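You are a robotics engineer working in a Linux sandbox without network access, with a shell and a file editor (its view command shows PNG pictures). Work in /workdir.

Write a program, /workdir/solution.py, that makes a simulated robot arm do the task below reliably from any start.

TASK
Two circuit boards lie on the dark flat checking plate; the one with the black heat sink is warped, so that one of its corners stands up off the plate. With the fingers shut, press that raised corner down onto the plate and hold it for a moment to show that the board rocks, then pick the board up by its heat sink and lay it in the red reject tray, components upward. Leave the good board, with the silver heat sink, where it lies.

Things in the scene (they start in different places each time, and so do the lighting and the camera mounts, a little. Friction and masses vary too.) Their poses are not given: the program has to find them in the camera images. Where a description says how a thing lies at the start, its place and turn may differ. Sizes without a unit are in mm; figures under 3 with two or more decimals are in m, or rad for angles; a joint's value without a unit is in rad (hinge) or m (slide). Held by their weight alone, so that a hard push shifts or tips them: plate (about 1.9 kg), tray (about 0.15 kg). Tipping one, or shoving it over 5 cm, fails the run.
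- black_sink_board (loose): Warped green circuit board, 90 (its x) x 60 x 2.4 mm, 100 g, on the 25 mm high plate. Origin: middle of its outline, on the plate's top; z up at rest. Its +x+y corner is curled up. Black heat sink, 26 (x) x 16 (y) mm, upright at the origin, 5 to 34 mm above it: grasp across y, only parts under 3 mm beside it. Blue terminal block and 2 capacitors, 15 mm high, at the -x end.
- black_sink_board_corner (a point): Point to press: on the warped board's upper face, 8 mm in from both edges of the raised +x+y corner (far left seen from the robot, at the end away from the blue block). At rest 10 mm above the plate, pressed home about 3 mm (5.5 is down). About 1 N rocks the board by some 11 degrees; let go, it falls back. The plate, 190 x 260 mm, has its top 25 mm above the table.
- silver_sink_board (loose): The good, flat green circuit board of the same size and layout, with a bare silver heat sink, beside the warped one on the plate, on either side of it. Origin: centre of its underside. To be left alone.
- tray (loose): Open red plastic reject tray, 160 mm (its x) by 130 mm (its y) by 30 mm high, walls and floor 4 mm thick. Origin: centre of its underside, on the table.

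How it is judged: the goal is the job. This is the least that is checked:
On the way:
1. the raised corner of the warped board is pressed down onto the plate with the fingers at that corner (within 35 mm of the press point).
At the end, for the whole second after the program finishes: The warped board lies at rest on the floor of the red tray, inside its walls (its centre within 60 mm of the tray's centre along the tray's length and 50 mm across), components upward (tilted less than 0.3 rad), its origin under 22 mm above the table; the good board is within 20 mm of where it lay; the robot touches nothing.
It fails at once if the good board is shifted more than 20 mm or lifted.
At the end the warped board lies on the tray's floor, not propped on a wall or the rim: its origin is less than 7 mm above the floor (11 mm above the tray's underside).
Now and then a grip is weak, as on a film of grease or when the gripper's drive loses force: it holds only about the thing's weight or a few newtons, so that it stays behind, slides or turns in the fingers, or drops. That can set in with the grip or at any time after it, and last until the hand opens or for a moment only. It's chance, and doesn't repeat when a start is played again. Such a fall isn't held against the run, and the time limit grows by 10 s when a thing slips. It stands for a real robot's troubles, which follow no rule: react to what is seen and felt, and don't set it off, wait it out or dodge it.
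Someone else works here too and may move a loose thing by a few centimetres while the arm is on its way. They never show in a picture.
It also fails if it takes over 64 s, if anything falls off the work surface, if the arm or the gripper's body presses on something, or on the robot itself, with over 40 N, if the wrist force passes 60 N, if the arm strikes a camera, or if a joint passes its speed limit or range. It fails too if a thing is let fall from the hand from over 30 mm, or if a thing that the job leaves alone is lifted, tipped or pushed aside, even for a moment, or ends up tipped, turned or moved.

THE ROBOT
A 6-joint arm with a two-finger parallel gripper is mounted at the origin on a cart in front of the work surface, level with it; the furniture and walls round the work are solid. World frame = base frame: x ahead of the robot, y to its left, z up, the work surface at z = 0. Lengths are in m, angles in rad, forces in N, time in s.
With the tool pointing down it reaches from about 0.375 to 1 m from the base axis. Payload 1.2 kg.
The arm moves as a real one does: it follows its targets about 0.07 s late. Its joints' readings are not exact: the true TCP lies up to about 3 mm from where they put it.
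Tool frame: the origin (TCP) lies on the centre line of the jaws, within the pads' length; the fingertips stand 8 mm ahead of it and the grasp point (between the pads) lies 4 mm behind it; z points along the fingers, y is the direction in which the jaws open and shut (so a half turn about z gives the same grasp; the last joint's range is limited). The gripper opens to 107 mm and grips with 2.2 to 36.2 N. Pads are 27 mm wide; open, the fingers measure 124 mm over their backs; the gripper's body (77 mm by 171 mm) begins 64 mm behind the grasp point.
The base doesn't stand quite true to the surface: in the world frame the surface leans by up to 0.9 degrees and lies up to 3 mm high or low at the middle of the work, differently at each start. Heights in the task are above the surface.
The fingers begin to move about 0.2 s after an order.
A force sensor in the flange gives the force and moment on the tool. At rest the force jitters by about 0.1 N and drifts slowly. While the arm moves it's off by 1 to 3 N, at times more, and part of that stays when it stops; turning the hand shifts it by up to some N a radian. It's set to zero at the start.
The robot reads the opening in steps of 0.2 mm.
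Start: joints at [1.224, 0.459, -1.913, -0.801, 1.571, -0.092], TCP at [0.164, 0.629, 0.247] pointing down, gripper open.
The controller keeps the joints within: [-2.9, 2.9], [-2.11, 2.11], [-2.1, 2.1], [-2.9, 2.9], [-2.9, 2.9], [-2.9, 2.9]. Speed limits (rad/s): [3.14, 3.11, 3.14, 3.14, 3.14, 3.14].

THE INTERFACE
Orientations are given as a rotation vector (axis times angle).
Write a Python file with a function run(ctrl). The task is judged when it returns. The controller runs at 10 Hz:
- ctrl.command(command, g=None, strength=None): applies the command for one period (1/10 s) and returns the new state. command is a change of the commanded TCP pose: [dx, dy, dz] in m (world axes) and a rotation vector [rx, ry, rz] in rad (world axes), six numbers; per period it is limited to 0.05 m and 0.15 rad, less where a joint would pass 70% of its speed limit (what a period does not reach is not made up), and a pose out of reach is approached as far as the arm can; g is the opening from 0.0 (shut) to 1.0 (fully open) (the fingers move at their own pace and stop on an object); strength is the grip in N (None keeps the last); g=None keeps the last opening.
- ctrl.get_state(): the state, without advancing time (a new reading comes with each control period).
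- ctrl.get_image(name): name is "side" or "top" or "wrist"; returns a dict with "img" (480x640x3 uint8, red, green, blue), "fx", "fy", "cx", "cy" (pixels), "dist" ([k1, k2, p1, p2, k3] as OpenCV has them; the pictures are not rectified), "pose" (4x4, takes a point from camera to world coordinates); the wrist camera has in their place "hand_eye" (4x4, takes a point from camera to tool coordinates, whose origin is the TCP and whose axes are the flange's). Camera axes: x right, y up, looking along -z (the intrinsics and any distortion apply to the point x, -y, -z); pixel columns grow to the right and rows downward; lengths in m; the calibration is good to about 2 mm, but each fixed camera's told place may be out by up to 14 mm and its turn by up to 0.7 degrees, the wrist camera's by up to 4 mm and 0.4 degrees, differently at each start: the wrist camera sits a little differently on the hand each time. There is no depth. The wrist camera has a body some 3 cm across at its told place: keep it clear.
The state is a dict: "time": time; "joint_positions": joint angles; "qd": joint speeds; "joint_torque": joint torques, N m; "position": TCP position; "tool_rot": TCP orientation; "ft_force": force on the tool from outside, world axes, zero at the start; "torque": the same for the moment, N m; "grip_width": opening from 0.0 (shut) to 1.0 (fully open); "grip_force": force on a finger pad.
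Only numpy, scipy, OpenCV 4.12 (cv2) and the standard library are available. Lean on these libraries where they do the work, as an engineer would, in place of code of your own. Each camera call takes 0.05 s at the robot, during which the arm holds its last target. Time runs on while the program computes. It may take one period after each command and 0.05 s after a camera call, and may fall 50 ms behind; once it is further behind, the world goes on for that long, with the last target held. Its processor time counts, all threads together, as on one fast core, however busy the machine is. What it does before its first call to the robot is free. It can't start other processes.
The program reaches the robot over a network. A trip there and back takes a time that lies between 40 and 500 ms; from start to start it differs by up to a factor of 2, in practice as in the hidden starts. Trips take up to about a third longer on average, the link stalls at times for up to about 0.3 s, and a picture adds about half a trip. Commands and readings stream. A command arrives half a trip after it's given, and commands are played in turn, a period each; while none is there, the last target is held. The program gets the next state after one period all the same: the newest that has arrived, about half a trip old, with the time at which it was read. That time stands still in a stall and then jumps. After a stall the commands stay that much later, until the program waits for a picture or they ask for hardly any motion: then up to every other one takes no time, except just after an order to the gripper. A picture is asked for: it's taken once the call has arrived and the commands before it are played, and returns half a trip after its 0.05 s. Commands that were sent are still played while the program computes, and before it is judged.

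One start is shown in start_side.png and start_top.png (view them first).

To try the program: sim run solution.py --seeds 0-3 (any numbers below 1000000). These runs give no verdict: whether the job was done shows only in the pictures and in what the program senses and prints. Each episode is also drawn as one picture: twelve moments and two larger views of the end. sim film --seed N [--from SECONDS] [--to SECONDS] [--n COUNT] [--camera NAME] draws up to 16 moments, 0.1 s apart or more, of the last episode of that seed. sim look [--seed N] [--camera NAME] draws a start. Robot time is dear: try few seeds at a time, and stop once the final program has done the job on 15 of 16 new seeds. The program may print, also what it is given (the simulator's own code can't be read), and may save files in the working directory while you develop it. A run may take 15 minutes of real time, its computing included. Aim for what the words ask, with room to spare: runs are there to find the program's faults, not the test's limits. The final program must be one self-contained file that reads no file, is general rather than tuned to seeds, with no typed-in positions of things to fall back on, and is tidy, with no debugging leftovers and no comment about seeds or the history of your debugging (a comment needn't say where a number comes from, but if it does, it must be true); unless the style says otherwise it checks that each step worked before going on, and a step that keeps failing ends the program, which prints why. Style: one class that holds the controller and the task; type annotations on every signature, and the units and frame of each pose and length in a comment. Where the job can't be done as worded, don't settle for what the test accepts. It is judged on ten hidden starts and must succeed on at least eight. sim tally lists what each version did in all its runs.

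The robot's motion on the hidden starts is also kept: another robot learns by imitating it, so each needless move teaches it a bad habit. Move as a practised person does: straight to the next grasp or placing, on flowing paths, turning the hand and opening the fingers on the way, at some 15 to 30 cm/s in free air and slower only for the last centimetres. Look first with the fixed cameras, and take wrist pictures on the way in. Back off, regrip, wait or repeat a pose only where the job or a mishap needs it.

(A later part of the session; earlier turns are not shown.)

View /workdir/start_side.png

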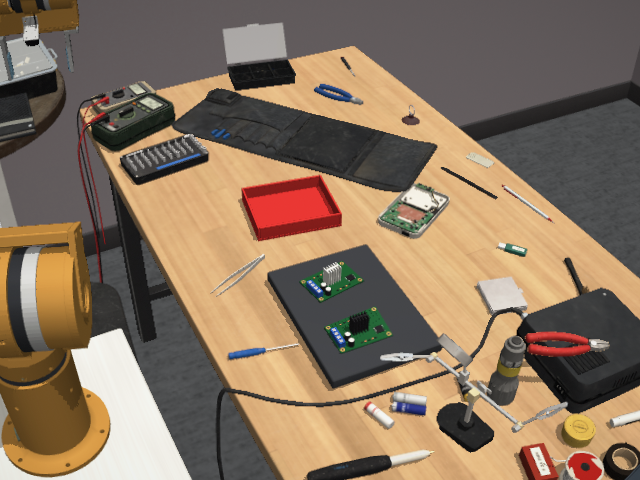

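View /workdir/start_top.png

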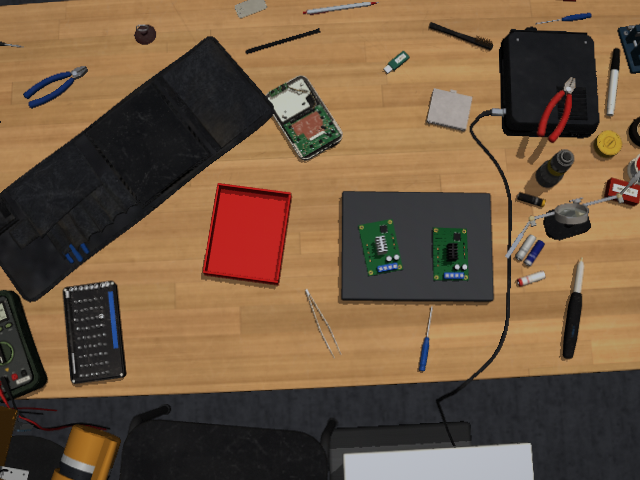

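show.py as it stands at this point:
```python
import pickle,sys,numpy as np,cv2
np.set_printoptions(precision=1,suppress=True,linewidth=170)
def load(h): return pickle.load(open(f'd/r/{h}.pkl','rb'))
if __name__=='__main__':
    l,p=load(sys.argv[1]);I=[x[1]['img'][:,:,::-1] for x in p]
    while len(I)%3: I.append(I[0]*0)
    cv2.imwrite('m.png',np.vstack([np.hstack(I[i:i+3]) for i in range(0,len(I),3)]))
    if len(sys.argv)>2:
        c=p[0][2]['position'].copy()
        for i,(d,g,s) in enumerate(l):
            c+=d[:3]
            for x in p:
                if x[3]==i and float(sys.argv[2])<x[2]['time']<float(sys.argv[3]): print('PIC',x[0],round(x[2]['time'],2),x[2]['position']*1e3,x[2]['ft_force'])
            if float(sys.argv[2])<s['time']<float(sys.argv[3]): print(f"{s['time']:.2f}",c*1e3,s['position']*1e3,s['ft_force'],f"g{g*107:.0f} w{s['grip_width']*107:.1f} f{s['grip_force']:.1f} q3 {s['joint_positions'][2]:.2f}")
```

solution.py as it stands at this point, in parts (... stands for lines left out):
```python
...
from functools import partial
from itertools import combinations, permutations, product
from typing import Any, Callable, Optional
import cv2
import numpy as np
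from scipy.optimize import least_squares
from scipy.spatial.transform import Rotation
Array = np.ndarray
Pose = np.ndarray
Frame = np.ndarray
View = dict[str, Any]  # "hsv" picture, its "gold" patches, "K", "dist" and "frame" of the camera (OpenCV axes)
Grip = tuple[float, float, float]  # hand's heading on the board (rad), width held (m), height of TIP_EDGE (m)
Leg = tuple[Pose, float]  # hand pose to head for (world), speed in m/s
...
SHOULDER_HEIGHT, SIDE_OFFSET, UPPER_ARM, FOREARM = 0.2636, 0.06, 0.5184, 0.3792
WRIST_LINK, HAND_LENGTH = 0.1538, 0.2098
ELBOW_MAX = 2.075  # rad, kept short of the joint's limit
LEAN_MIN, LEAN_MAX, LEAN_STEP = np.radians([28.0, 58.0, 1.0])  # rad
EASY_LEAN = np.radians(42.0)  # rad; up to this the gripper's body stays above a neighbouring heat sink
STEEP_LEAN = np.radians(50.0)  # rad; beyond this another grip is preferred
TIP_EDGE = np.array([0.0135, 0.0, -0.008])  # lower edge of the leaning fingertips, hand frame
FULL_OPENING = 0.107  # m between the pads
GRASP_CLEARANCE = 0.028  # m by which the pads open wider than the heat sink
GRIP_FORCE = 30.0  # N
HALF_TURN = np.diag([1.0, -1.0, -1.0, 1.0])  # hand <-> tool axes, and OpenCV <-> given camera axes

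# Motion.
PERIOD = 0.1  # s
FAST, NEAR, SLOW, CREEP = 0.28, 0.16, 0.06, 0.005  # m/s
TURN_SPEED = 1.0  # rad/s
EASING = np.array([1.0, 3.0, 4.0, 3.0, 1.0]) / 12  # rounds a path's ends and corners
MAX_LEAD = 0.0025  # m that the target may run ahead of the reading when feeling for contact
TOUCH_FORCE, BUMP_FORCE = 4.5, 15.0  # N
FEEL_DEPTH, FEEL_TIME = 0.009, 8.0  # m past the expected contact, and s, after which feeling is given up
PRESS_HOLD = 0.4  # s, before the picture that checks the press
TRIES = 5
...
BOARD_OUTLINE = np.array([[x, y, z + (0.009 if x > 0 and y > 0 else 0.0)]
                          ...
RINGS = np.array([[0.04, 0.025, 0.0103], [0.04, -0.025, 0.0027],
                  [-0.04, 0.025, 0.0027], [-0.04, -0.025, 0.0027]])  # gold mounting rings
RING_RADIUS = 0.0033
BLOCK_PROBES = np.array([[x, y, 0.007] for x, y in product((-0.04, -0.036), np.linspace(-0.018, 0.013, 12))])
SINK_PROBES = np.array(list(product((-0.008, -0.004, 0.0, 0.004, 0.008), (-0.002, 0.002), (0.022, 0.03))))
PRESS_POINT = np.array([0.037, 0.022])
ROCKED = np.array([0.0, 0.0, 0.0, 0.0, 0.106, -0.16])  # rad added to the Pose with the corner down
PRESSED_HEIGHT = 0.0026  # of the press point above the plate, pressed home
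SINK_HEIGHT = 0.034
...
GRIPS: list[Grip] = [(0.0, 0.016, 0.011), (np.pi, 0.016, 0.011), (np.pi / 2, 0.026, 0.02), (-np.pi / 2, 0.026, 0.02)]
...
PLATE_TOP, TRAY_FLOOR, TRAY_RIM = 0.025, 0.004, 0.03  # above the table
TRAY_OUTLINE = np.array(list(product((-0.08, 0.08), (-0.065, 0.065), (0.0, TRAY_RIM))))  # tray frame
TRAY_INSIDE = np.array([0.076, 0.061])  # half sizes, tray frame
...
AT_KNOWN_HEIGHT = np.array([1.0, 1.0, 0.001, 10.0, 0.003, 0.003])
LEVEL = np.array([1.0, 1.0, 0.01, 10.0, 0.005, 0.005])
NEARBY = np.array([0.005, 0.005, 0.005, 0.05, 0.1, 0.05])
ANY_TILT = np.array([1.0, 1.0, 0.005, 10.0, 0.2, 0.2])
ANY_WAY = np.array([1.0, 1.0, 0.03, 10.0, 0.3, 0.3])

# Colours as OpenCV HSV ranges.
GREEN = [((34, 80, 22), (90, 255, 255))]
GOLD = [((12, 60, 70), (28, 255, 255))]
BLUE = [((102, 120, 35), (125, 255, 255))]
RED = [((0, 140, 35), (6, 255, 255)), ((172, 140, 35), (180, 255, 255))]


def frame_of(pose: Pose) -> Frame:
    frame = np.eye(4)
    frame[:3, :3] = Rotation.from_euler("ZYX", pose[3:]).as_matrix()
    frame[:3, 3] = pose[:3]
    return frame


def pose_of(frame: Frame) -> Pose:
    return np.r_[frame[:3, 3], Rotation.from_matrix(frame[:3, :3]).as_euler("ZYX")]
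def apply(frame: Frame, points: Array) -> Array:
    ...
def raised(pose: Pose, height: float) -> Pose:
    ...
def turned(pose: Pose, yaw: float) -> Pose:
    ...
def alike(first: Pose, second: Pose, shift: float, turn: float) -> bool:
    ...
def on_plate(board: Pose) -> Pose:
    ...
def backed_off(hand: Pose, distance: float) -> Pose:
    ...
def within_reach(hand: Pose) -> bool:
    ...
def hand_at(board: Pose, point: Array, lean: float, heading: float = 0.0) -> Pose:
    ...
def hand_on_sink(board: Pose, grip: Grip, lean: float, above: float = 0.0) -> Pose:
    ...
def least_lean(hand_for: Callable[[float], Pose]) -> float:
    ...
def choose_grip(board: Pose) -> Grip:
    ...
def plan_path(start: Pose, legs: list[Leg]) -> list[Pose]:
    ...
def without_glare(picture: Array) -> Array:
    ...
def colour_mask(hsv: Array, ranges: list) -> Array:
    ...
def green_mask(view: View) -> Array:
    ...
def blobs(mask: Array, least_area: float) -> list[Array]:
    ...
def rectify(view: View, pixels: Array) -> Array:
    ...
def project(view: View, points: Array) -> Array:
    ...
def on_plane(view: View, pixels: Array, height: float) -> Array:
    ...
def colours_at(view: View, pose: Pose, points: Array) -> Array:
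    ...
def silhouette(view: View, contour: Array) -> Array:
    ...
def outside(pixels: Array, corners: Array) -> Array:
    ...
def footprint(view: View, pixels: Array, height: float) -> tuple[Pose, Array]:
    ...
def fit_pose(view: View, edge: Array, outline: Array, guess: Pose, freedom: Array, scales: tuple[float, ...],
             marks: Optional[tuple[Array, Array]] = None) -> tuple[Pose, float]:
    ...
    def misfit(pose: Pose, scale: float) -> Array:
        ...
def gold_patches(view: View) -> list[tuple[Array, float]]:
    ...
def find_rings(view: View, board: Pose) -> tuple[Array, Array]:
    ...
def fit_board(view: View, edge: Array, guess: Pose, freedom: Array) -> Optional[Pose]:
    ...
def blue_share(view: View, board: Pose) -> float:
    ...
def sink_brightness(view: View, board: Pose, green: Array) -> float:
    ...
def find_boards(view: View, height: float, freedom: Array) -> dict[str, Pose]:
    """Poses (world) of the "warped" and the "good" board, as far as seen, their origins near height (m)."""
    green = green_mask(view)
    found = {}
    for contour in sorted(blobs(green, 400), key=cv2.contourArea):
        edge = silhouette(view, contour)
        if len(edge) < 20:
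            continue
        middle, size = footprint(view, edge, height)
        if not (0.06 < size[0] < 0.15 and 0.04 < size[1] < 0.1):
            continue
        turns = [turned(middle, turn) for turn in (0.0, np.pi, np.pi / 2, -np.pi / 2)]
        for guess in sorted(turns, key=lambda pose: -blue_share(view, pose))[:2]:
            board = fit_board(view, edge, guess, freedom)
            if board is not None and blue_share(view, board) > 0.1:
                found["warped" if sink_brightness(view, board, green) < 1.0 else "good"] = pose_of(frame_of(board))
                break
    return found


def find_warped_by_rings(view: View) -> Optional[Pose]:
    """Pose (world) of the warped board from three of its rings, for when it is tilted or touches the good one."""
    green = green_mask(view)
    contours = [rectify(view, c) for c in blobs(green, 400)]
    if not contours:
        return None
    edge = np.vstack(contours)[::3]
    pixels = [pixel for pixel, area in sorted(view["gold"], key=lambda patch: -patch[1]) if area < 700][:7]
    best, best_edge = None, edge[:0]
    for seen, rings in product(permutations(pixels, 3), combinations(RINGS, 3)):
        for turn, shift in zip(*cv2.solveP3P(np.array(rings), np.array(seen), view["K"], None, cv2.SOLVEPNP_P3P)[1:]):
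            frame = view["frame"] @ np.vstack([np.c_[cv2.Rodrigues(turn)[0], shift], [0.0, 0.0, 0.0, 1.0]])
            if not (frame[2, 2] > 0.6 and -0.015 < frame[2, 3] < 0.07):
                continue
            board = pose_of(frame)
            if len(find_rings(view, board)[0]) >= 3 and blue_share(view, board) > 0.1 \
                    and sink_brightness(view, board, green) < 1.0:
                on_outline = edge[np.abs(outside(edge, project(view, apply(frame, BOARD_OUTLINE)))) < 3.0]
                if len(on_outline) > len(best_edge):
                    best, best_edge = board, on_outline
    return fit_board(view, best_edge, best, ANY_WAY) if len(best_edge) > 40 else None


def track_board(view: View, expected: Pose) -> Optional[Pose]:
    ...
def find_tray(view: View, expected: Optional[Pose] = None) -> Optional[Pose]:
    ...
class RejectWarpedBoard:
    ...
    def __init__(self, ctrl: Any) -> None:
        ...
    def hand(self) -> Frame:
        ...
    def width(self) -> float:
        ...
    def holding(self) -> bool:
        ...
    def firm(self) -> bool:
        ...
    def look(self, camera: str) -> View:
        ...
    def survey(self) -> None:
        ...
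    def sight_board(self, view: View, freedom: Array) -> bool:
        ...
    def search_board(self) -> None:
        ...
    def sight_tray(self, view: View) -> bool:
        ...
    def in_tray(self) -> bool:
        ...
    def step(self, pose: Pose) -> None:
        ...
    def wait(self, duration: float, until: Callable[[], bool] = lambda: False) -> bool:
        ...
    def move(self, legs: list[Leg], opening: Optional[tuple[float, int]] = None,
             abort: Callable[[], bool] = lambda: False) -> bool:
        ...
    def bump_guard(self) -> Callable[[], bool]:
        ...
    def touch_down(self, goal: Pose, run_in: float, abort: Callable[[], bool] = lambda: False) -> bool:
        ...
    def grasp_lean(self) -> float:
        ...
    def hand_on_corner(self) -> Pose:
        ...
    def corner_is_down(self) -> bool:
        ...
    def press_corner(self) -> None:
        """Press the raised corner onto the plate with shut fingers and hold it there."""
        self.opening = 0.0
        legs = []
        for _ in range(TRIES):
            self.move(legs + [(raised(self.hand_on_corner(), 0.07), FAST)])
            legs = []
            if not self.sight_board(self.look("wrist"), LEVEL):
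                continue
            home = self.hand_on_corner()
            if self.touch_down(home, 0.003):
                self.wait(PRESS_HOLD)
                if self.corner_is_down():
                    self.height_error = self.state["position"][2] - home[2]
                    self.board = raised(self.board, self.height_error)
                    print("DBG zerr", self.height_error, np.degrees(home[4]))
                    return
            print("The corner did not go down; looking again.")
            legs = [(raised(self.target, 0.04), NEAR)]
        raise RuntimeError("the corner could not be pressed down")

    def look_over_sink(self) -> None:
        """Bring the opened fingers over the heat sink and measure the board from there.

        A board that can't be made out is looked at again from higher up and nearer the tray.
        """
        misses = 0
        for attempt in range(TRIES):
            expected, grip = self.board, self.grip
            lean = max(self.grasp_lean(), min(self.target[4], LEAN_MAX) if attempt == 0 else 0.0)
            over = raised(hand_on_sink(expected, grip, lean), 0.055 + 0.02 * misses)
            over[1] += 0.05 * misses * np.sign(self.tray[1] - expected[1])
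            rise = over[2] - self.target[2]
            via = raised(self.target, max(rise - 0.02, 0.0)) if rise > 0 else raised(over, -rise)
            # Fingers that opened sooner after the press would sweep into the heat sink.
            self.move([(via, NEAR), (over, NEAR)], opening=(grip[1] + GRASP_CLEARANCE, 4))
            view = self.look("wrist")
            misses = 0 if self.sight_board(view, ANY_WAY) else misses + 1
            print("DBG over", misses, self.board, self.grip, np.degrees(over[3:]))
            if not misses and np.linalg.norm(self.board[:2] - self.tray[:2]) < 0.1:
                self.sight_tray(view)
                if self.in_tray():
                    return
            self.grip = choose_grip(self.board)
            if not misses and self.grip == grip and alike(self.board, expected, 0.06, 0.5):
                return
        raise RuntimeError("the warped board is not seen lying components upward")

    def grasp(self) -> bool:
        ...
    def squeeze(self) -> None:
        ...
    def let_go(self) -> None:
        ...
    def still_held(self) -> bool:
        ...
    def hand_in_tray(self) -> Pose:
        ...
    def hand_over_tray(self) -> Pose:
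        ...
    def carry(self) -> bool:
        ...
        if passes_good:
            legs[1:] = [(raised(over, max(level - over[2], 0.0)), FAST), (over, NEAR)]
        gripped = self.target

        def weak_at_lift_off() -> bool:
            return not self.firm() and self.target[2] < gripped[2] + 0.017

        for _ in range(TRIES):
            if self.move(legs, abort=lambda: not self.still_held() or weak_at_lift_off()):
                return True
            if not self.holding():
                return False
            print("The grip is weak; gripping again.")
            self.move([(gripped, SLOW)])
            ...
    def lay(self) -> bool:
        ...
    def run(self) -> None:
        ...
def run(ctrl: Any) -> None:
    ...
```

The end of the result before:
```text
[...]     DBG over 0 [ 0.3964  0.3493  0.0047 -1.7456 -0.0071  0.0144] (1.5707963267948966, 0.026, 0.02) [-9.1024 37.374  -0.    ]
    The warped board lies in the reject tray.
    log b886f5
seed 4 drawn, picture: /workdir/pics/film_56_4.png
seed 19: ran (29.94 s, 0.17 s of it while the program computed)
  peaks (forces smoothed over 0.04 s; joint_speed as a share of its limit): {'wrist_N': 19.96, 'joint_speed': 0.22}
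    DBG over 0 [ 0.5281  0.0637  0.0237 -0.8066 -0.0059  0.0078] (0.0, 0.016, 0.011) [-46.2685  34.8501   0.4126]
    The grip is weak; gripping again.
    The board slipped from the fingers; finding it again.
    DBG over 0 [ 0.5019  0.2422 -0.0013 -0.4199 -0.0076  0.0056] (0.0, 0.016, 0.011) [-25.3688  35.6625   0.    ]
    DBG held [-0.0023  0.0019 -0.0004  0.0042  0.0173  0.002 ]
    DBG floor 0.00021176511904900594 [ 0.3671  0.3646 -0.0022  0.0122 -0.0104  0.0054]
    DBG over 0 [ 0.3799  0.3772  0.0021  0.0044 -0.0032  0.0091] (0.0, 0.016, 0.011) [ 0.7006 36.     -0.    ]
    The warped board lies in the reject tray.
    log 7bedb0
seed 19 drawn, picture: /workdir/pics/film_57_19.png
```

```bash
cd /workdir; sed -i 's/(125, 255, 255))\]/(135, 255, 255))]/' solution.py
cat > t7.py <<'E'
import glob,numpy as np,solution as S,pickle,t
from show import load
src=open('solution.py').read()
L=[load(f[4:10])[1] for f in sorted(glob.glob('d/r/*'))];O=[pickle.load(open(f,'rb')) for f in sorted(glob.glob('d/s/*'))]
for k in ('0.12','0.18','0.24'):
    exec(src.replace('-0.12, 0)',f'-{k}, 0)'),S.__dict__);print(k)
    for i in(1,3,-1):
        r=[];sk=[];bl=[]
        for p in L:
            v=t.view(p[i][1],p[i][2]);b=S.find_boards(v,.025 if i>0 else .004,S.ANY_WAY).get('warped')
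            r.append('-' if b is None else str(len(S.find_rings(v,b)[0])))
            if b is not None: sk.append(S.sink_brightness(v,b,S.green_mask(v)));bl.append(S.blue_share(v,b))
        print(' ',i,''.join(r),round(max(sk),2),round(min(bl),2))
    for n in('top','side'):
        V=[t.view(o[n]) for o in O];B=[S.find_boards(v,.025,S.AT_KNOWN_HEIGHT) for v in V]
        print(' ',n,''.join(str(len(b)) for b in B),sum(S.find_tray(v) is not None for v in V),min(S.sink_brightness(v,b['good'],S.green_mask(v)) for v,b in zip(V,B) if 'good' in b))
E
OMP_NUM_THREADS=1 python t7.py
```

View /workdir/pics/film_56_4.png

```text
0.12
  1 3333333333333332233 0.59 0.17
  3 3333333333333333333 0.6 0.29
  -1 3332333323302333331 0.82 0.25
  top 22222222222222222222 20 1.8753259251462342
  side 22222222222222221222 20 2.064547490988481
0.18
  1 3333333333333332233 0.57 0.12
  3 3333333333333333333 0.59 0.25
  -1 3323333323313333321 0.8 0.29
  top 22222222222222222222 20 1.960643726366662
  side 22222222222222221222 20 1.937057737697236
0.24
  1 3333333333333332233 0.54 0.12
  3 3333333333333333333 0.58 0.29
  -1 3223233323322332321 0.76 0.29
  top 22222222222222222222 20 2.077583374243168
  side 22222222222222222222 20 2.0350318009372907
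```

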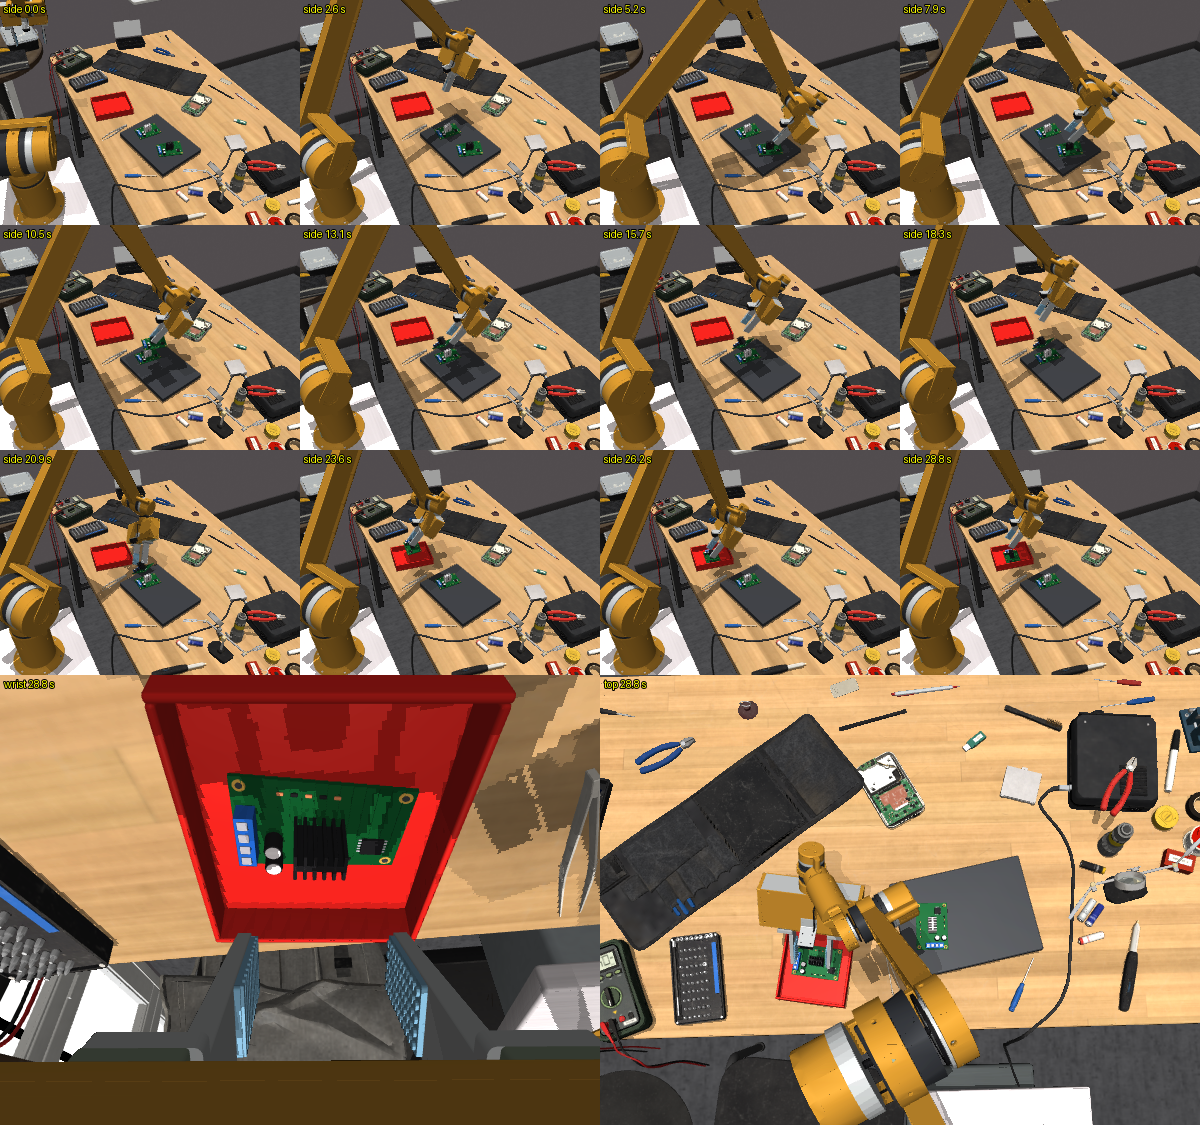

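```bash
cd /workdir; python - <<'E'
s=open('solution.py').read()
def rep(a,b):
    global s
    assert a in s,a
    s=s.replace(a,b)
rep('''        for _ in range(TRIES):
            self.move(legs + [(raised(self.hand_on_corner(), 0.07), FAST)])''','''        for attempt in range(TRIES):
            self.move(legs + [(raised(self.hand_on_corner(), 0.1 + 0.02 * attempt), FAST)])''')
rep("0.28, 0.16, 0.06","0.28, 0.18, 0.06")
rep("green) < 1.0","green) < DARK_SINK")
rep("board) > 0.1","board) > LEAST_BLUE")
rep("\n\n\ndef frame_of","\nDARK_SINK = 1.1  # a black heat sink is less than this many times as bright as its board\nLEAST_BLUE = 0.1  # share of BLOCK_PROBES that must show blue\n\n\ndef frame_of")
s=''.join(l for l in s.splitlines(True) if 'DBG' not in l)
open('solution.py','w').write(s)
E
cat solution.py; awk 'length>120{print FILENAME": "FNR" "length}' solution.py
```

```text
"""Press the warped board's raised corner down, then lay the board in the reject tray.

Units are m, rad, N and s; picture coordinates are in pixels.
A Pose is [x, y, z, yaw, pitch, roll] in the world frame, turned Rz(yaw) Ry(pitch) Rx(roll).
A Frame is a 4x4 matrix that takes a point from a thing's own frame to the world frame.
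The hand frame is the tool frame turned half a turn about x: origin at the TCP, z back along
the fingers, x toward the wrist camera. Its pitch is the hand's lean, zero when pointing down.
The work lies nearer the base than the elbow lets an upright hand come, so the hand leans
outward about its jaw axis, which keeps the pads flat on the heat sink.
"""
from functools import partial
from itertools import combinations, permutations, product
from typing import Any, Callable, Optional

import cv2
import numpy as np
from scipy.optimize import least_squares
from scipy.spatial.transform import Rotation

Array = np.ndarray
Pose = np.ndarray
Frame = np.ndarray
View = dict[str, Any]  # "hsv" picture, its "gold" patches, "K", "dist" and "frame" of the camera (OpenCV axes)
Grip = tuple[float, float, float]  # hand's heading on the board (rad), width held (m), height of TIP_EDGE (m)
Leg = tuple[Pose, float]  # hand pose to head for (world), speed in m/s

# Arm and hand; lengths in m.
SHOULDER_HEIGHT, SIDE_OFFSET, UPPER_ARM, FOREARM = 0.2636, 0.06, 0.5184, 0.3792
WRIST_LINK, HAND_LENGTH = 0.1538, 0.2098
ELBOW_MAX = 2.075  # rad, kept short of the joint's limit
LEAN_MIN, LEAN_MAX, LEAN_STEP = np.radians([28.0, 58.0, 1.0])  # rad
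EASY_LEAN = np.radians(42.0)  # rad; up to this the gripper's body stays above a neighbouring heat sink
STEEP_LEAN = np.radians(50.0)  # rad; beyond this another grip is preferred
TIP_EDGE = np.array([0.0135, 0.0, -0.008])  # lower edge of the leaning fingertips, hand frame
FULL_OPENING = 0.107  # m between the pads
GRASP_CLEARANCE = 0.028  # m by which the pads open wider than the heat sink
GRIP_FORCE = 30.0  # N
HALF_TURN = np.diag([1.0, -1.0, -1.0, 1.0])  # hand <-> tool axes, and OpenCV <-> given camera axes

# Motion.
PERIOD = 0.1  # s
FAST, NEAR, SLOW, CREEP = 0.28, 0.18, 0.06, 0.005  # m/s
TURN_SPEED = 1.0  # rad/s
EASING = np.array([1.0, 3.0, 4.0, 3.0, 1.0]) / 12  # rounds a path's ends and corners
MAX_LEAD = 0.0025  # m that the target may run ahead of the reading when feeling for contact
TOUCH_FORCE, BUMP_FORCE = 4.5, 15.0  # N
FEEL_DEPTH, FEEL_TIME = 0.009, 8.0  # m past the expected contact, and s, after which feeling is given up
PRESS_HOLD = 0.4  # s, before the picture that checks the press
TRIES = 5

# Warped board; m in its own frame. It is folded along the diagonal opposite the raised corner.
BOARD_OUTLINE = np.array([[x, y, z + (0.009 if x > 0 and y > 0 else 0.0)]
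                          for x, y, z in product((-0.045, 0.045), (-0.03, 0.03), (0.0, 0.0024))])
RINGS = np.array([[0.04, 0.025, 0.0103], [0.04, -0.025, 0.0027],
                  [-0.04, 0.025, 0.0027], [-0.04, -0.025, 0.0027]])  # gold mounting rings
RING_RADIUS = 0.0033
BLOCK_PROBES = np.array([[x, y, 0.007] for x, y in product((-0.04, -0.036), np.linspace(-0.018, 0.013, 12))])
SINK_PROBES = np.array(list(product((-0.008, -0.004, 0.0, 0.004, 0.008), (-0.002, 0.002), (0.022, 0.03))))
PRESS_POINT = np.array([0.037, 0.022])
ROCKED = np.array([0.0, 0.0, 0.0, 0.0, 0.106, -0.16])  # rad added to the Pose with the corner down
PRESSED_HEIGHT = 0.0026  # of the press point above the plate, pressed home
SINK_HEIGHT = 0.034
# The grips across y, then those across x, which stay above the capacitors and are for a board that fell turned.
GRIPS: list[Grip] = [(0.0, 0.016, 0.011), (np.pi, 0.016, 0.011), (np.pi / 2, 0.026, 0.02), (-np.pi / 2, 0.026, 0.02)]

# Plate and tray; m.
PLATE_TOP, TRAY_FLOOR, TRAY_RIM = 0.025, 0.004, 0.03  # above the table
TRAY_OUTLINE = np.array(list(product((-0.08, 0.08), (-0.065, 0.065), (0.0, TRAY_RIM))))  # tray frame
TRAY_INSIDE = np.array([0.076, 0.061])  # half sizes, tray frame

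# How far a fit may stray from its first guess, per Pose element (m, rad).
AT_KNOWN_HEIGHT = np.array([1.0, 1.0, 0.001, 10.0, 0.003, 0.003])
LEVEL = np.array([1.0, 1.0, 0.01, 10.0, 0.005, 0.005])
NEARBY = np.array([0.005, 0.005, 0.005, 0.05, 0.1, 0.05])
ANY_TILT = np.array([1.0, 1.0, 0.005, 10.0, 0.2, 0.2])
ANY_WAY = np.array([1.0, 1.0, 0.03, 10.0, 0.3, 0.3])

# Colours as OpenCV HSV ranges.
GREEN = [((34, 80, 22), (90, 255, 255))]
GOLD = [((12, 60, 70), (28, 255, 255))]
BLUE = [((102, 120, 35), (135, 255, 255))]
RED = [((0, 140, 35), (6, 255, 255)), ((172, 140, 35), (180, 255, 255))]
DARK_SINK = 1.1  # a black heat sink is less than this many times as bright as its board
LEAST_BLUE = 0.1  # share of BLOCK_PROBES that must show blue


def frame_of(pose: Pose) -> Frame:
    frame = np.eye(4)
    frame[:3, :3] = Rotation.from_euler("ZYX", pose[3:]).as_matrix()
    frame[:3, 3] = pose[:3]
    return frame


def pose_of(frame: Frame) -> Pose:
    return np.r_[frame[:3, 3], Rotation.from_matrix(frame[:3, :3]).as_euler("ZYX")]


def apply(frame: Frame, points: Array) -> Array:
    return points @ frame[:3, :3].T + frame[:3, 3]


def raised(pose: Pose, height: float) -> Pose:
    """The pose moved up the world's z by height (m)."""
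    return pose + [0.0, 0.0, height, 0.0, 0.0, 0.0]


def turned(pose: Pose, yaw: float) -> Pose:
    """The pose turned on the spot about the world's z by yaw (rad)."""
    return pose + [0.0, 0.0, 0.0, yaw, 0.0, 0.0]


def alike(first: Pose, second: Pose, shift: float, turn: float) -> bool:
    """Whether two poses (world) differ by less than shift (m, level) and turn (rad)."""
    between = Rotation.from_euler("ZYX", first[3:]).inv() * Rotation.from_euler("ZYX", second[3:])
    return bool(np.linalg.norm(first[:2] - second[:2]) < shift and between.magnitude() < turn)


def on_plate(board: Pose) -> Pose:
    """The board pose (world) made level at the plate's height: a safe one to look from."""
    return np.r_[board[:2], PLATE_TOP, board[3], 0.0, 0.0]


def backed_off(hand: Pose, distance: float) -> Pose:
    """The hand pose drawn back along the fingers by distance (m)."""
    return np.r_[apply(frame_of(hand), np.array([0.0, 0.0, distance])), hand[3:]]


def within_reach(hand: Pose) -> bool:
    """Whether the elbow can fold far enough for this hand pose (world)."""
    back = frame_of(hand)[:3, 2]
    wrist = hand[:3] + HAND_LENGTH * back
    swing = np.arctan2(wrist[1], wrist[0]) - np.arcsin(SIDE_OFFSET / np.hypot(*wrist[:2]))
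    link = np.cross([-np.sin(swing), np.cos(swing), 0.0], back)
    joint = wrist - WRIST_LINK * link / np.linalg.norm(link)
    span_sq = (joint @ [np.cos(swing), np.sin(swing), 0.0]) ** 2 + (joint[2] - SHOULDER_HEIGHT) ** 2
    return span_sq >= UPPER_ARM ** 2 + FOREARM ** 2 + 2 * UPPER_ARM * FOREARM * np.cos(ELBOW_MAX)


def hand_at(board: Pose, point: Array, lean: float, heading: float = 0.0) -> Pose:
    """Hand pose (world) with TIP_EDGE on a point; point (m), lean and heading (rad) are in the board's frame."""
    hand = frame_of(np.r_[point, heading, lean, 0.0])
    hand[:3, 3] -= hand[:3, :3] @ TIP_EDGE
    return pose_of(frame_of(board) @ hand)


def hand_on_sink(board: Pose, grip: Grip, lean: float, above: float = 0.0) -> Pose:
    """Hand pose (world) for a grip on the board at this pose (world), or above it by so much (m, board's z)."""
    heading, _, height = grip
    return hand_at(board, np.array([0.005 * np.cos(heading), 0.005 * np.sin(heading), height + above]), lean, heading)


def least_lean(hand_for: Callable[[float], Pose]) -> float:
    """The least lean (rad) whose hand pose (world) is within reach, or LEAN_MAX."""
    return next((lean for lean in np.arange(LEAN_MIN, LEAN_MAX, LEAN_STEP) if within_reach(hand_for(lean))), LEAN_MAX)


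def choose_grip(board: Pose) -> Grip:
    """The first outward-facing grip on the board (world) that needs no steep lean, else the least steep."""
    bearing = np.arctan2(board[1], board[0])
    outward = [grip for grip in GRIPS if np.cos(board[3] + grip[0] - bearing) > 0.25]
    return min(outward, key=lambda grip: max(least_lean(partial(hand_on_sink, board, grip)), STEEP_LEAN))


def plan_path(start: Pose, legs: list[Leg]) -> list[Pose]:
    """One hand pose (world) per period along the legs, swinging about the base, with eased corners."""
    poses = np.array([start] + [pose for pose, _ in legs])
    polar = np.c_[np.hypot(poses[:, 0], poses[:, 1]), np.arctan2(poses[:, 1], poses[:, 0]), poses[:, 2:]]
    change = np.diff(polar, axis=0)
    length = np.linalg.norm(np.c_[change[:, 0], change[:, 1] * polar[1:, 0], change[:, 2]], axis=1)
    turn = np.linalg.norm(change[:, 3:], axis=1)
    times = np.r_[0.0, np.cumsum(np.maximum(length / [speed for _, speed in legs], turn / TURN_SPEED) + 1e-6)]
    ticks = np.linspace(0.0, times[-1], int(np.ceil(times[-1] / PERIOD)) + 1)
    steps = [np.convolve(np.diff(np.interp(ticks, times, column)), EASING) for column in polar.T]
    return [np.r_[p[0] * np.cos(p[1]), p[0] * np.sin(p[1]), p[2:]] for p in polar[0] + np.cumsum(steps, axis=1).T]


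def without_glare(picture: Array) -> Array:
    """The RGB picture in HSV, less the glow that bright areas spill on their surroundings."""
    glow = cv2.GaussianBlur(cv2.resize(picture, None, fx=0.125, fy=0.125, interpolation=cv2.INTER_AREA), (0, 0), 3)
    clean = cv2.addWeighted(cv2.GaussianBlur(picture, (3, 3), 0.6), 1.0, cv2.resize(glow, picture.shape[1::-1]), -0.12, 0)
    return cv2.cvtColor(clean, cv2.COLOR_RGB2HSV)


def colour_mask(hsv: Array, ranges: list) -> Array:
    return np.bitwise_or.reduce([cv2.inRange(hsv, low, high) for low, high in ranges])


def green_mask(view: View) -> Array:
    return cv2.morphologyEx(colour_mask(view["hsv"], GREEN), cv2.MORPH_CLOSE, np.ones((3, 3), np.uint8))


def blobs(mask: Array, least_area: float) -> list[Array]:
    """Outer contours (n x 2 pixels) of the mask's patches of at least least_area pixels."""
    contours, links = cv2.findContours(mask, cv2.RETR_CCOMP, cv2.CHAIN_APPROX_NONE)
    return [c[:, 0].astype(np.float32) for i, c in enumerate(contours)
            if links[0, i, 3] < 0 and cv2.contourArea(c) >= least_area]


def rectify(view: View, pixels: Array) -> Array:
    """Pixels with the lens distortion taken out."""
    return cv2.undistortPoints(pixels.reshape(-1, 1, 2).astype(float), view["K"], view["dist"], P=view["K"])[:, 0]


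def project(view: View, points: Array) -> Array:
    """Rectified pixels of points (world)."""
    seen = (points - view["frame"][:3, 3]) @ view["frame"][:3, :3] @ view["K"].T
    return seen[:, :2] / seen[:, 2:]


def on_plane(view: View, pixels: Array, height: float) -> Array:
    """Where rectified pixels meet the level plane at height (m, world); n x 2, m, world."""
    rays = np.c_[pixels, np.ones(len(pixels))] @ np.linalg.inv(view["K"]).T @ view["frame"][:3, :3].T
    eye = view["frame"][:3, 3]
    return eye[:2] + rays[:, :2] * (height - eye[2]) / rays[:, 2:]


def colours_at(view: View, pose: Pose, points: Array) -> Array:
    """HSV values (n x 1 x 3) seen at points in the frame of a thing at pose (world)."""
    seen = apply(np.linalg.inv(view["frame"]) @ frame_of(pose), points)
    pixels = cv2.projectPoints(seen, np.zeros(3), np.zeros(3), view["K"], view["dist"])[0]
    return cv2.remap(view["hsv"], pixels.astype(np.float32), None, cv2.INTER_NEAREST)


def silhouette(view: View, contour: Array) -> Array:
    """Rectified pixels of a contour that lie on its convex hull, so not where something cuts into it."""
    height, width = view["hsv"].shape[:2]
    pixels = rectify(view, contour).astype(np.float32)
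    keep = (outside(pixels, pixels) > -1.5) & np.all((contour > 1) & (contour < [width - 2, height - 2]), axis=1)
    return pixels[keep][::max(1, keep.sum() // 80)]


def outside(pixels: Array, corners: Array) -> Array:
    """How far (pixels) each pixel lies outside the convex hull of the corners; negative within."""
    hull = corners[cv2.convexHull(corners.astype(np.float32), returnPoints=False)[:, 0]]
    sides = np.roll(hull, -1, axis=0) - hull
    normals = sides[:, ::-1] * [1.0, -1.0] / np.linalg.norm(sides, axis=1, keepdims=True)
    return np.max(pixels @ normals.T - np.sum(hull * normals, axis=1), axis=1)


def footprint(view: View, pixels: Array, height: float) -> tuple[Pose, Array]:
    """Pose (world, x along the long side) and size (m) of the rectangle round pixels seen at height (m)."""
    centre, size, angle = cv2.minAreaRect(on_plane(view, pixels, height).astype(np.float32))
    yaw = np.radians(angle) + (np.pi / 2 if size[0] < size[1] else 0.0)
    return np.r_[centre, height, (yaw + np.pi / 2) % np.pi - np.pi / 2, 0.0, 0.0], np.sort(size)[::-1]


def fit_pose(view: View, edge: Array, outline: Array, guess: Pose, freedom: Array, scales: tuple[float, ...],
             marks: Optional[tuple[Array, Array]] = None) -> tuple[Pose, float]:
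    """Pose (world) that puts a convex outline (own frame) on the edge pixels, and the share that it fits.

    scales are the outlier distances (pixels) of successive passes; marks pairs points (own frame)
    with the rectified pixels at which they were seen.
    """
    def misfit(pose: Pose, scale: float) -> Array:
        frame = frame_of(pose)
        gaps = outside(edge, project(view, apply(frame, outline))) + 0.5
        if marks is not None:
            gaps = np.r_[0.4 * gaps, 2 * (project(view, apply(frame, marks[0])) - marks[1]).ravel()]
        # The Cauchy loss is for the pixels only: the bounds on straying must hold in full.
        return np.r_[np.sign(gaps) * scale * np.sqrt(np.log1p((gaps / scale) ** 2)), (pose - guess) / freedom]

    pose = guess
    for scale in scales:
        pose = least_squares(misfit, pose, args=(scale,), method="lm", ftol=1e-3, max_nfev=100).x
    gaps = outside(edge, project(view, apply(frame_of(pose), outline))) + 0.5
    return pose, float(np.mean(np.abs(gaps) < 2.5))


def gold_patches(view: View) -> list[tuple[Array, float]]:
    """Rectified centre and area (pixels) of each gold patch within something green."""
    within = np.zeros(view["hsv"].shape[:2], np.uint8)
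    for contour in blobs(green_mask(view), 400):
        cv2.fillConvexPoly(within, cv2.convexHull(contour).astype(np.int32), 255)
    gold = colour_mask(view["hsv"], GOLD) & cv2.erode(within, None)
    moments = [cv2.moments(rectify(view, c).astype(np.float32)) for c in blobs(gold, 20)]
    return [(np.array([m["m10"], m["m01"]]) / m["m00"], m["m00"]) for m in moments]


def find_rings(view: View, board: Pose) -> tuple[Array, Array]:
    """The gold rings (board frame) seen whole near where the board pose (world) puts them, and their pixels."""
    points, pixels = [], []
    for ring in RINGS:
        centre, *rim = project(view, apply(frame_of(board), ring + RING_RADIUS * np.eye(3, k=-1)))
        due = np.pi * abs(np.linalg.det(rim - centre))
        for pixel, area in view["gold"]:
            if 0.65 < area / due < 1.35 and np.linalg.norm(pixel - centre) < np.sqrt(due):
< truncated lines 287-419 >
...() @ HALF_TURN @ shot["hand_eye"]
            frame[2, 3] += self.height_error
        else:
            frame = shot["pose"]
        view = {"hsv": without_glare(shot["img"]), "frame": frame @ HALF_TURN, "dist": np.asarray(shot["dist"]),
                "K": np.array([[shot["fx"], 0.0, shot["cx"]], [0.0, shot["fy"], shot["cy"]], [0.0, 0.0, 1.0]])}
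        return view | {"gold": gold_patches(view)}

    def survey(self) -> None:
        """Find the boards and the tray with the fixed cameras."""
        boards, tray = {}, None
        for camera in ("top", "side") * 2:
            view = self.look(camera)
            boards = find_boards(view, PLATE_TOP, AT_KNOWN_HEIGHT) | boards
            tray = find_tray(view) if tray is None else tray
            if "warped" in boards and tray is not None:
                self.board, self.good, self.tray = boards["warped"], boards.get("good"), tray
                return
        raise RuntimeError("the fixed cameras don't show both the warped board and the tray")

    def sight_board(self, view: View, freedom: Array) -> bool:
        """Update the lying board from a wrist picture, else from the fixed cameras; whether it was measured well."""
        boards = find_boards(view, self.board[2], freedom)
        board = boards["warped"] if "warped" in boards else find_warped_by_rings(view)
        if board is None:
            self.search_board()
            return False
        trusted = len(find_rings(view, board)[0]) >= 3 or alike(board, self.board, 0.035, 0.3)
        self.board = board if trusted else on_plate(board)
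        self.good = boards.get("good", self.good)
        return trusted

    def search_board(self) -> None:
        """Update the board roughly from the first fixed camera that shows it."""
        for camera in ("side", "top"):
            board = find_boards(self.look(camera), PLATE_TOP / 2, ANY_TILT).get("warped")
            if board is not None:
                self.board = on_plate(board)
                return

    def sight_tray(self, view: View) -> bool:
        """Update the tray from a picture; whether it was seen."""
        tray = find_tray(view, self.tray)
        if tray is not None:
            self.tray = tray
        return tray is not None

    def in_tray(self) -> bool:
        """Whether the board lies flat on the tray's floor, within the walls."""
        board = np.linalg.inv(frame_of(self.tray)) @ frame_of(self.board)
        inside = np.all(np.abs(apply(board, BOARD_OUTLINE)[:, :2]) < TRAY_INSIDE + 0.003)
        return bool(inside and board[2, 3] < TRAY_FLOOR + 0.005 and board[2, 2] > np.cos(0.2))

    # Moving

    def step(self, pose: Pose) -> None:
        """Command a hand pose (world) for one period, moved outward if the elbow can't fold that far."""
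        pose = pose.copy()
        while not within_reach(pose):
            pose[:2] *= 1.001
        turn = Rotation.from_euler("ZYX", pose[3:]) * Rotation.from_euler("ZYX", self.target[3:]).inv()
        self.state = self.ctrl.command(np.r_[pose[:3] - self.target[:3], turn.as_rotvec()],
                                       g=self.opening / FULL_OPENING, strength=GRIP_FORCE)
        self.target = pose

    def wait(self, duration: float, until: Callable[[], bool] = lambda: False) -> bool:
        """Hold still for at most duration (s); whether the condition came true."""
        for _ in range(round(duration / PERIOD)):
            if until():
                return True
            self.step(self.target)
        return until()

    def move(self, legs: list[Leg], opening: Optional[tuple[float, int]] = None,
             abort: Callable[[], bool] = lambda: False) -> bool:
        """Follow the legs in one flowing motion; False if it was aborted.

        opening is a gap between the pads (m) and the period at which to order it, negative from the end.
        """
        path = plan_path(self.target, legs)
        stride = np.zeros(6)
        for tick, pose in enumerate(path):
            if abort():
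                stride[2] = 0.0
                for share in (0.6, 0.25):
                    self.step(self.target + share * stride)
                return False
            if opening is not None and tick == opening[1] % len(path):
                self.opening = opening[0]
            stride = pose - self.target
            self.step(pose)
        return True

    def bump_guard(self) -> Callable[[], bool]:
        """A test for a force on the hand well beyond the present one."""
        rest = self.state["ft_force"].copy()
        return lambda: bool(np.linalg.norm(self.state["ft_force"] - rest) > BUMP_FORCE)

    def touch_down(self, goal: Pose, run_in: float, abort: Callable[[], bool] = lambda: False) -> bool:
        """From rest, go down to a hand pose (world) where contact is due and stay lightly on it.

        The contact is felt for from run_in (m) above the goal; returns whether it was found.
        """
        rest, sag, bumped = self.state["ft_force"][2], self.state["position"][2] - self.target[2], self.bump_guard()
        start = raised(goal, run_in - sag)
        if not self.move([(raised(goal, 0.04), NEAR), (raised(start, 0.012), NEAR), (start, SLOW)],
                         abort=lambda: bumped() or abort()):
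            return False
        pushes = 0
        for tick in range(round(FEEL_TIME / PERIOD)):
            height = self.state["position"][2] - sag
            pushes = pushes + 1 if self.state["ft_force"][2] - rest > TOUCH_FORCE else 0
            if pushes:
                self.step(raised(self.target, max(height - 0.0002 - self.target[2], 0.0)))
            elif abort() or height < goal[2] - FEEL_DEPTH:
                break
            else:
                ahead = tick > 2 and height - self.target[2] > MAX_LEAD
                self.step(raised(self.target, 0.0 if ahead else -CREEP * PERIOD))
            if pushes == 2:
                return True
        return False

    # The task

    def grasp_lean(self) -> float:
        """Lean (rad) that reaches the heat sink both where the board lies and in the tray."""
        laid = turned(raised(self.tray, TRAY_FLOOR), -self.grip[0])
        return max(least_lean(partial(hand_on_sink, board, self.grip)) for board in (self.board, laid))

    def hand_on_corner(self) -> Pose:
        """Hand pose (world) with the corner pressed home, leaning as for the grasp unless that is steep."""
        hand_for = partial(hand_at, self.board, np.r_[PRESS_POINT, PRESSED_HEIGHT])
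        return hand_for(max(least_lean(hand_for), min(self.grasp_lean(), EASY_LEAN)))

    def corner_is_down(self) -> bool:
        """Whether the wrist camera shows the board rocked over, its corner under the fingertips."""
        board = track_board(self.look("wrist"), self.board + ROCKED)
        if board is None:
            return False
        rocked = (board - self.board) @ ROCKED / (ROCKED @ ROCKED)
        miss = apply(self.hand(), TIP_EDGE)[:2] - apply(frame_of(board), np.r_[PRESS_POINT, 0.01])[:2]
        return bool(rocked > 0.6 and np.linalg.norm(miss) < 0.02)

    def press_corner(self) -> None:
        """Press the raised corner onto the plate with shut fingers and hold it there."""
        self.opening = 0.0
        legs = []
        for attempt in range(TRIES):
            self.move(legs + [(raised(self.hand_on_corner(), 0.1 + 0.02 * attempt), FAST)])
            legs = []
            if not self.sight_board(self.look("wrist"), LEVEL):
                continue
            home = self.hand_on_corner()
            if self.touch_down(home, 0.003):
                self.wait(PRESS_HOLD)
                if self.corner_is_down():
                    self.height_error = self.state["position"][2] - home[2]
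                    self.board = raised(self.board, self.height_error)
                    return
            print("The corner did not go down; looking again.")
            legs = [(raised(self.target, 0.04), NEAR)]
        raise RuntimeError("the corner could not be pressed down")

    def look_over_sink(self) -> None:
        """Bring the opened fingers over the heat sink and measure the board from there.

        A board that can't be made out is looked at again from higher up and nearer the tray.
        """
        misses = 0
        for attempt in range(TRIES):
            expected, grip = self.board, self.grip
            lean = max(self.grasp_lean(), min(self.target[4], LEAN_MAX) if attempt == 0 else 0.0)
            over = raised(hand_on_sink(expected, grip, lean), 0.055 + 0.02 * misses)
            over[1] += 0.05 * misses * np.sign(self.tray[1] - expected[1])
            rise = over[2] - self.target[2]
            via = raised(self.target, max(rise - 0.02, 0.0)) if rise > 0 else raised(over, -rise)
            # Fingers that opened sooner after the press would sweep into the heat sink.
            self.move([(via, NEAR), (over, NEAR)], opening=(grip[1] + GRASP_CLEARANCE, 4))
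            view = self.look("wrist")
            misses = 0 if self.sight_board(view, ANY_WAY) else misses + 1
            if not misses and np.linalg.norm(self.board[:2] - self.tray[:2]) < 0.1:
                self.sight_tray(view)
                if self.in_tray():
                    return
            self.grip = choose_grip(self.board)
            if not misses and self.grip == grip and alike(self.board, expected, 0.06, 0.5):
                return
        raise RuntimeError("the warped board is not seen lying components upward")

    def grasp(self) -> bool:
        """Come down and grip the heat sink; whether it is between the pads."""
        lean = self.grasp_lean()
        above, near, goal = (hand_on_sink(self.board, self.grip, lean, up) for up in (0.04, 0.012, 0.0))
        if not within_reach(goal):
            raise RuntimeError("the heat sink is out of reach")
        if not self.move([(above, NEAR), (near, NEAR), (goal, SLOW)], opening=(0.0, -3), abort=self.bump_guard()):
            return False
        self.squeeze()
        self.held = np.linalg.inv(self.hand()) @ frame_of(self.board)
        return self.holding()

    def squeeze(self) -> None:
        """Close the fingers and wait for the grip to build."""
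        self.opening = 0.0
        self.wait(2.0, lambda: self.width() < self.grip[1] + 0.005)
        self.wait(0.4, self.firm)

    def let_go(self) -> None:
        self.opening = self.grip[1] + GRASP_CLEARANCE
        if not self.wait(2.0, lambda: self.width() > self.grip[1] + 0.002):
            raise RuntimeError("the fingers don't open")

    def still_held(self) -> bool:
        """Whether the board is in the fingers; while it is, the place below them is noted in case it falls."""
        if self.holding():
            self.board = on_plate(pose_of(self.hand() @ self.held))
        return self.holding()

    def hand_in_tray(self) -> Pose:
        """Hand pose (world) that sets the held board on the tray's floor, as central and level as reach allows."""
        outward = self.tray[:2] / np.linalg.norm(self.tray[:2])
        unturn = frame_of(turned(np.zeros(6), -self.grip[0]))
        for tilt, shift in product(sorted(np.arange(-0.6, 0.6, 0.03), key=abs), np.linspace(0.0, 0.018, 4)):
            board = frame_of(np.r_[self.tray[:2] + shift * outward, 0.0, self.tray[3], tilt, 0.0]) @ unturn
            board[2, 3] = self.tray[2] + TRAY_FLOOR - apply(board, BOARD_OUTLINE)[:, 2].min()
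            hand = pose_of(board @ np.linalg.inv(self.held))
            if hand[4] <= LEAN_MAX + LEAN_STEP and within_reach(hand):
                return hand
        raise RuntimeError("the tray is out of reach")

    def hand_over_tray(self) -> Pose:
        """Hand pose (world) clear of the rim from which the wrist camera sees the tray round the held board."""
        return raised(backed_off(self.hand_in_tray(), 0.03), 0.032)

    def carry(self) -> bool:
        """Lift the board and carry it over the tray, no higher than it has to go; whether it is still held."""
        over = self.hand_over_tray()
        hang = self.target[2] - self.board[2]
        passes_good = self.good is None or (self.good[1] - self.board[1] + 0.03) * (self.tray[1] - self.good[1]) > 0
        level = max(hang + PLATE_TOP + (SINK_HEIGHT + 0.024 if passes_good else 0.04), self.target[2] + 0.035)
        lifted = np.r_[self.target[:2], level, self.target[3], over[4:]]
        legs = [(lifted, NEAR), (over, FAST)]
        if passes_good:
            legs[1:] = [(raised(over, max(level - over[2], 0.0)), FAST), (over, NEAR)]
        gripped = self.target

        def weak_at_lift_off() -> bool:
            return not self.firm() and self.target[2] < gripped[2] + 0.017

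        for _ in range(TRIES):
            if self.move(legs, abort=lambda: not self.still_held() or weak_at_lift_off()):
                return True
            if not self.holding():
                return False
            print("The grip is weak; gripping again.")
            self.move([(gripped, SLOW)])
            self.let_go()
            self.wait(0.5, lambda: self.width() > self.grip[1] + 0.01)
            self.squeeze()
        raise RuntimeError("the grip stays weak")

    def lay(self) -> bool:
        """Set the board on the tray's floor and let go; False if it was lost before."""
        for _ in range(TRIES):
            view = self.look("wrist")
            if not self.holding():
                return False
            board = track_board(view, pose_of(self.hand() @ self.held))
            if board is not None:
                self.held = np.linalg.inv(self.hand()) @ frame_of(board)
            if not self.sight_tray(view):
                self.sight_tray(self.look("side"))
            elif self.touch_down(self.hand_in_tray(), 0.003, abort=lambda: not self.still_held()):
                self.board = pose_of(self.hand() @ self.held) * [1, 1, 1, 1, 0, 0]
                self.let_go()
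                return True
            if not self.holding():
                return False
            print("The tray's floor was not found; looking again.")
            self.move([(self.hand_over_tray(), NEAR)])
        raise RuntimeError("the board could not be set down in the tray")

    def run(self) -> None:
        self.survey()
        self.press_corner()
        self.look_over_sink()
        for _ in range(TRIES):
            if not self.grasp():
                print("The fingers missed the heat sink; looking again.")
                self.let_go()
            elif not (self.carry() and self.lay()):
                print("The board slipped from the fingers; finding it again.")
            self.look_over_sink()
            if self.in_tray():
                print("The warped board lies in the reject tray.")
                return
        raise RuntimeError("the board is still not lying in the tray")


def run(ctrl: Any) -> None:
    try:
        RejectWarpedBoard(ctrl).run()
    except RuntimeError as reason:
        print(f"Stopped: {reason}.")
solution.py: 180 122
solution.py: 325 121
```

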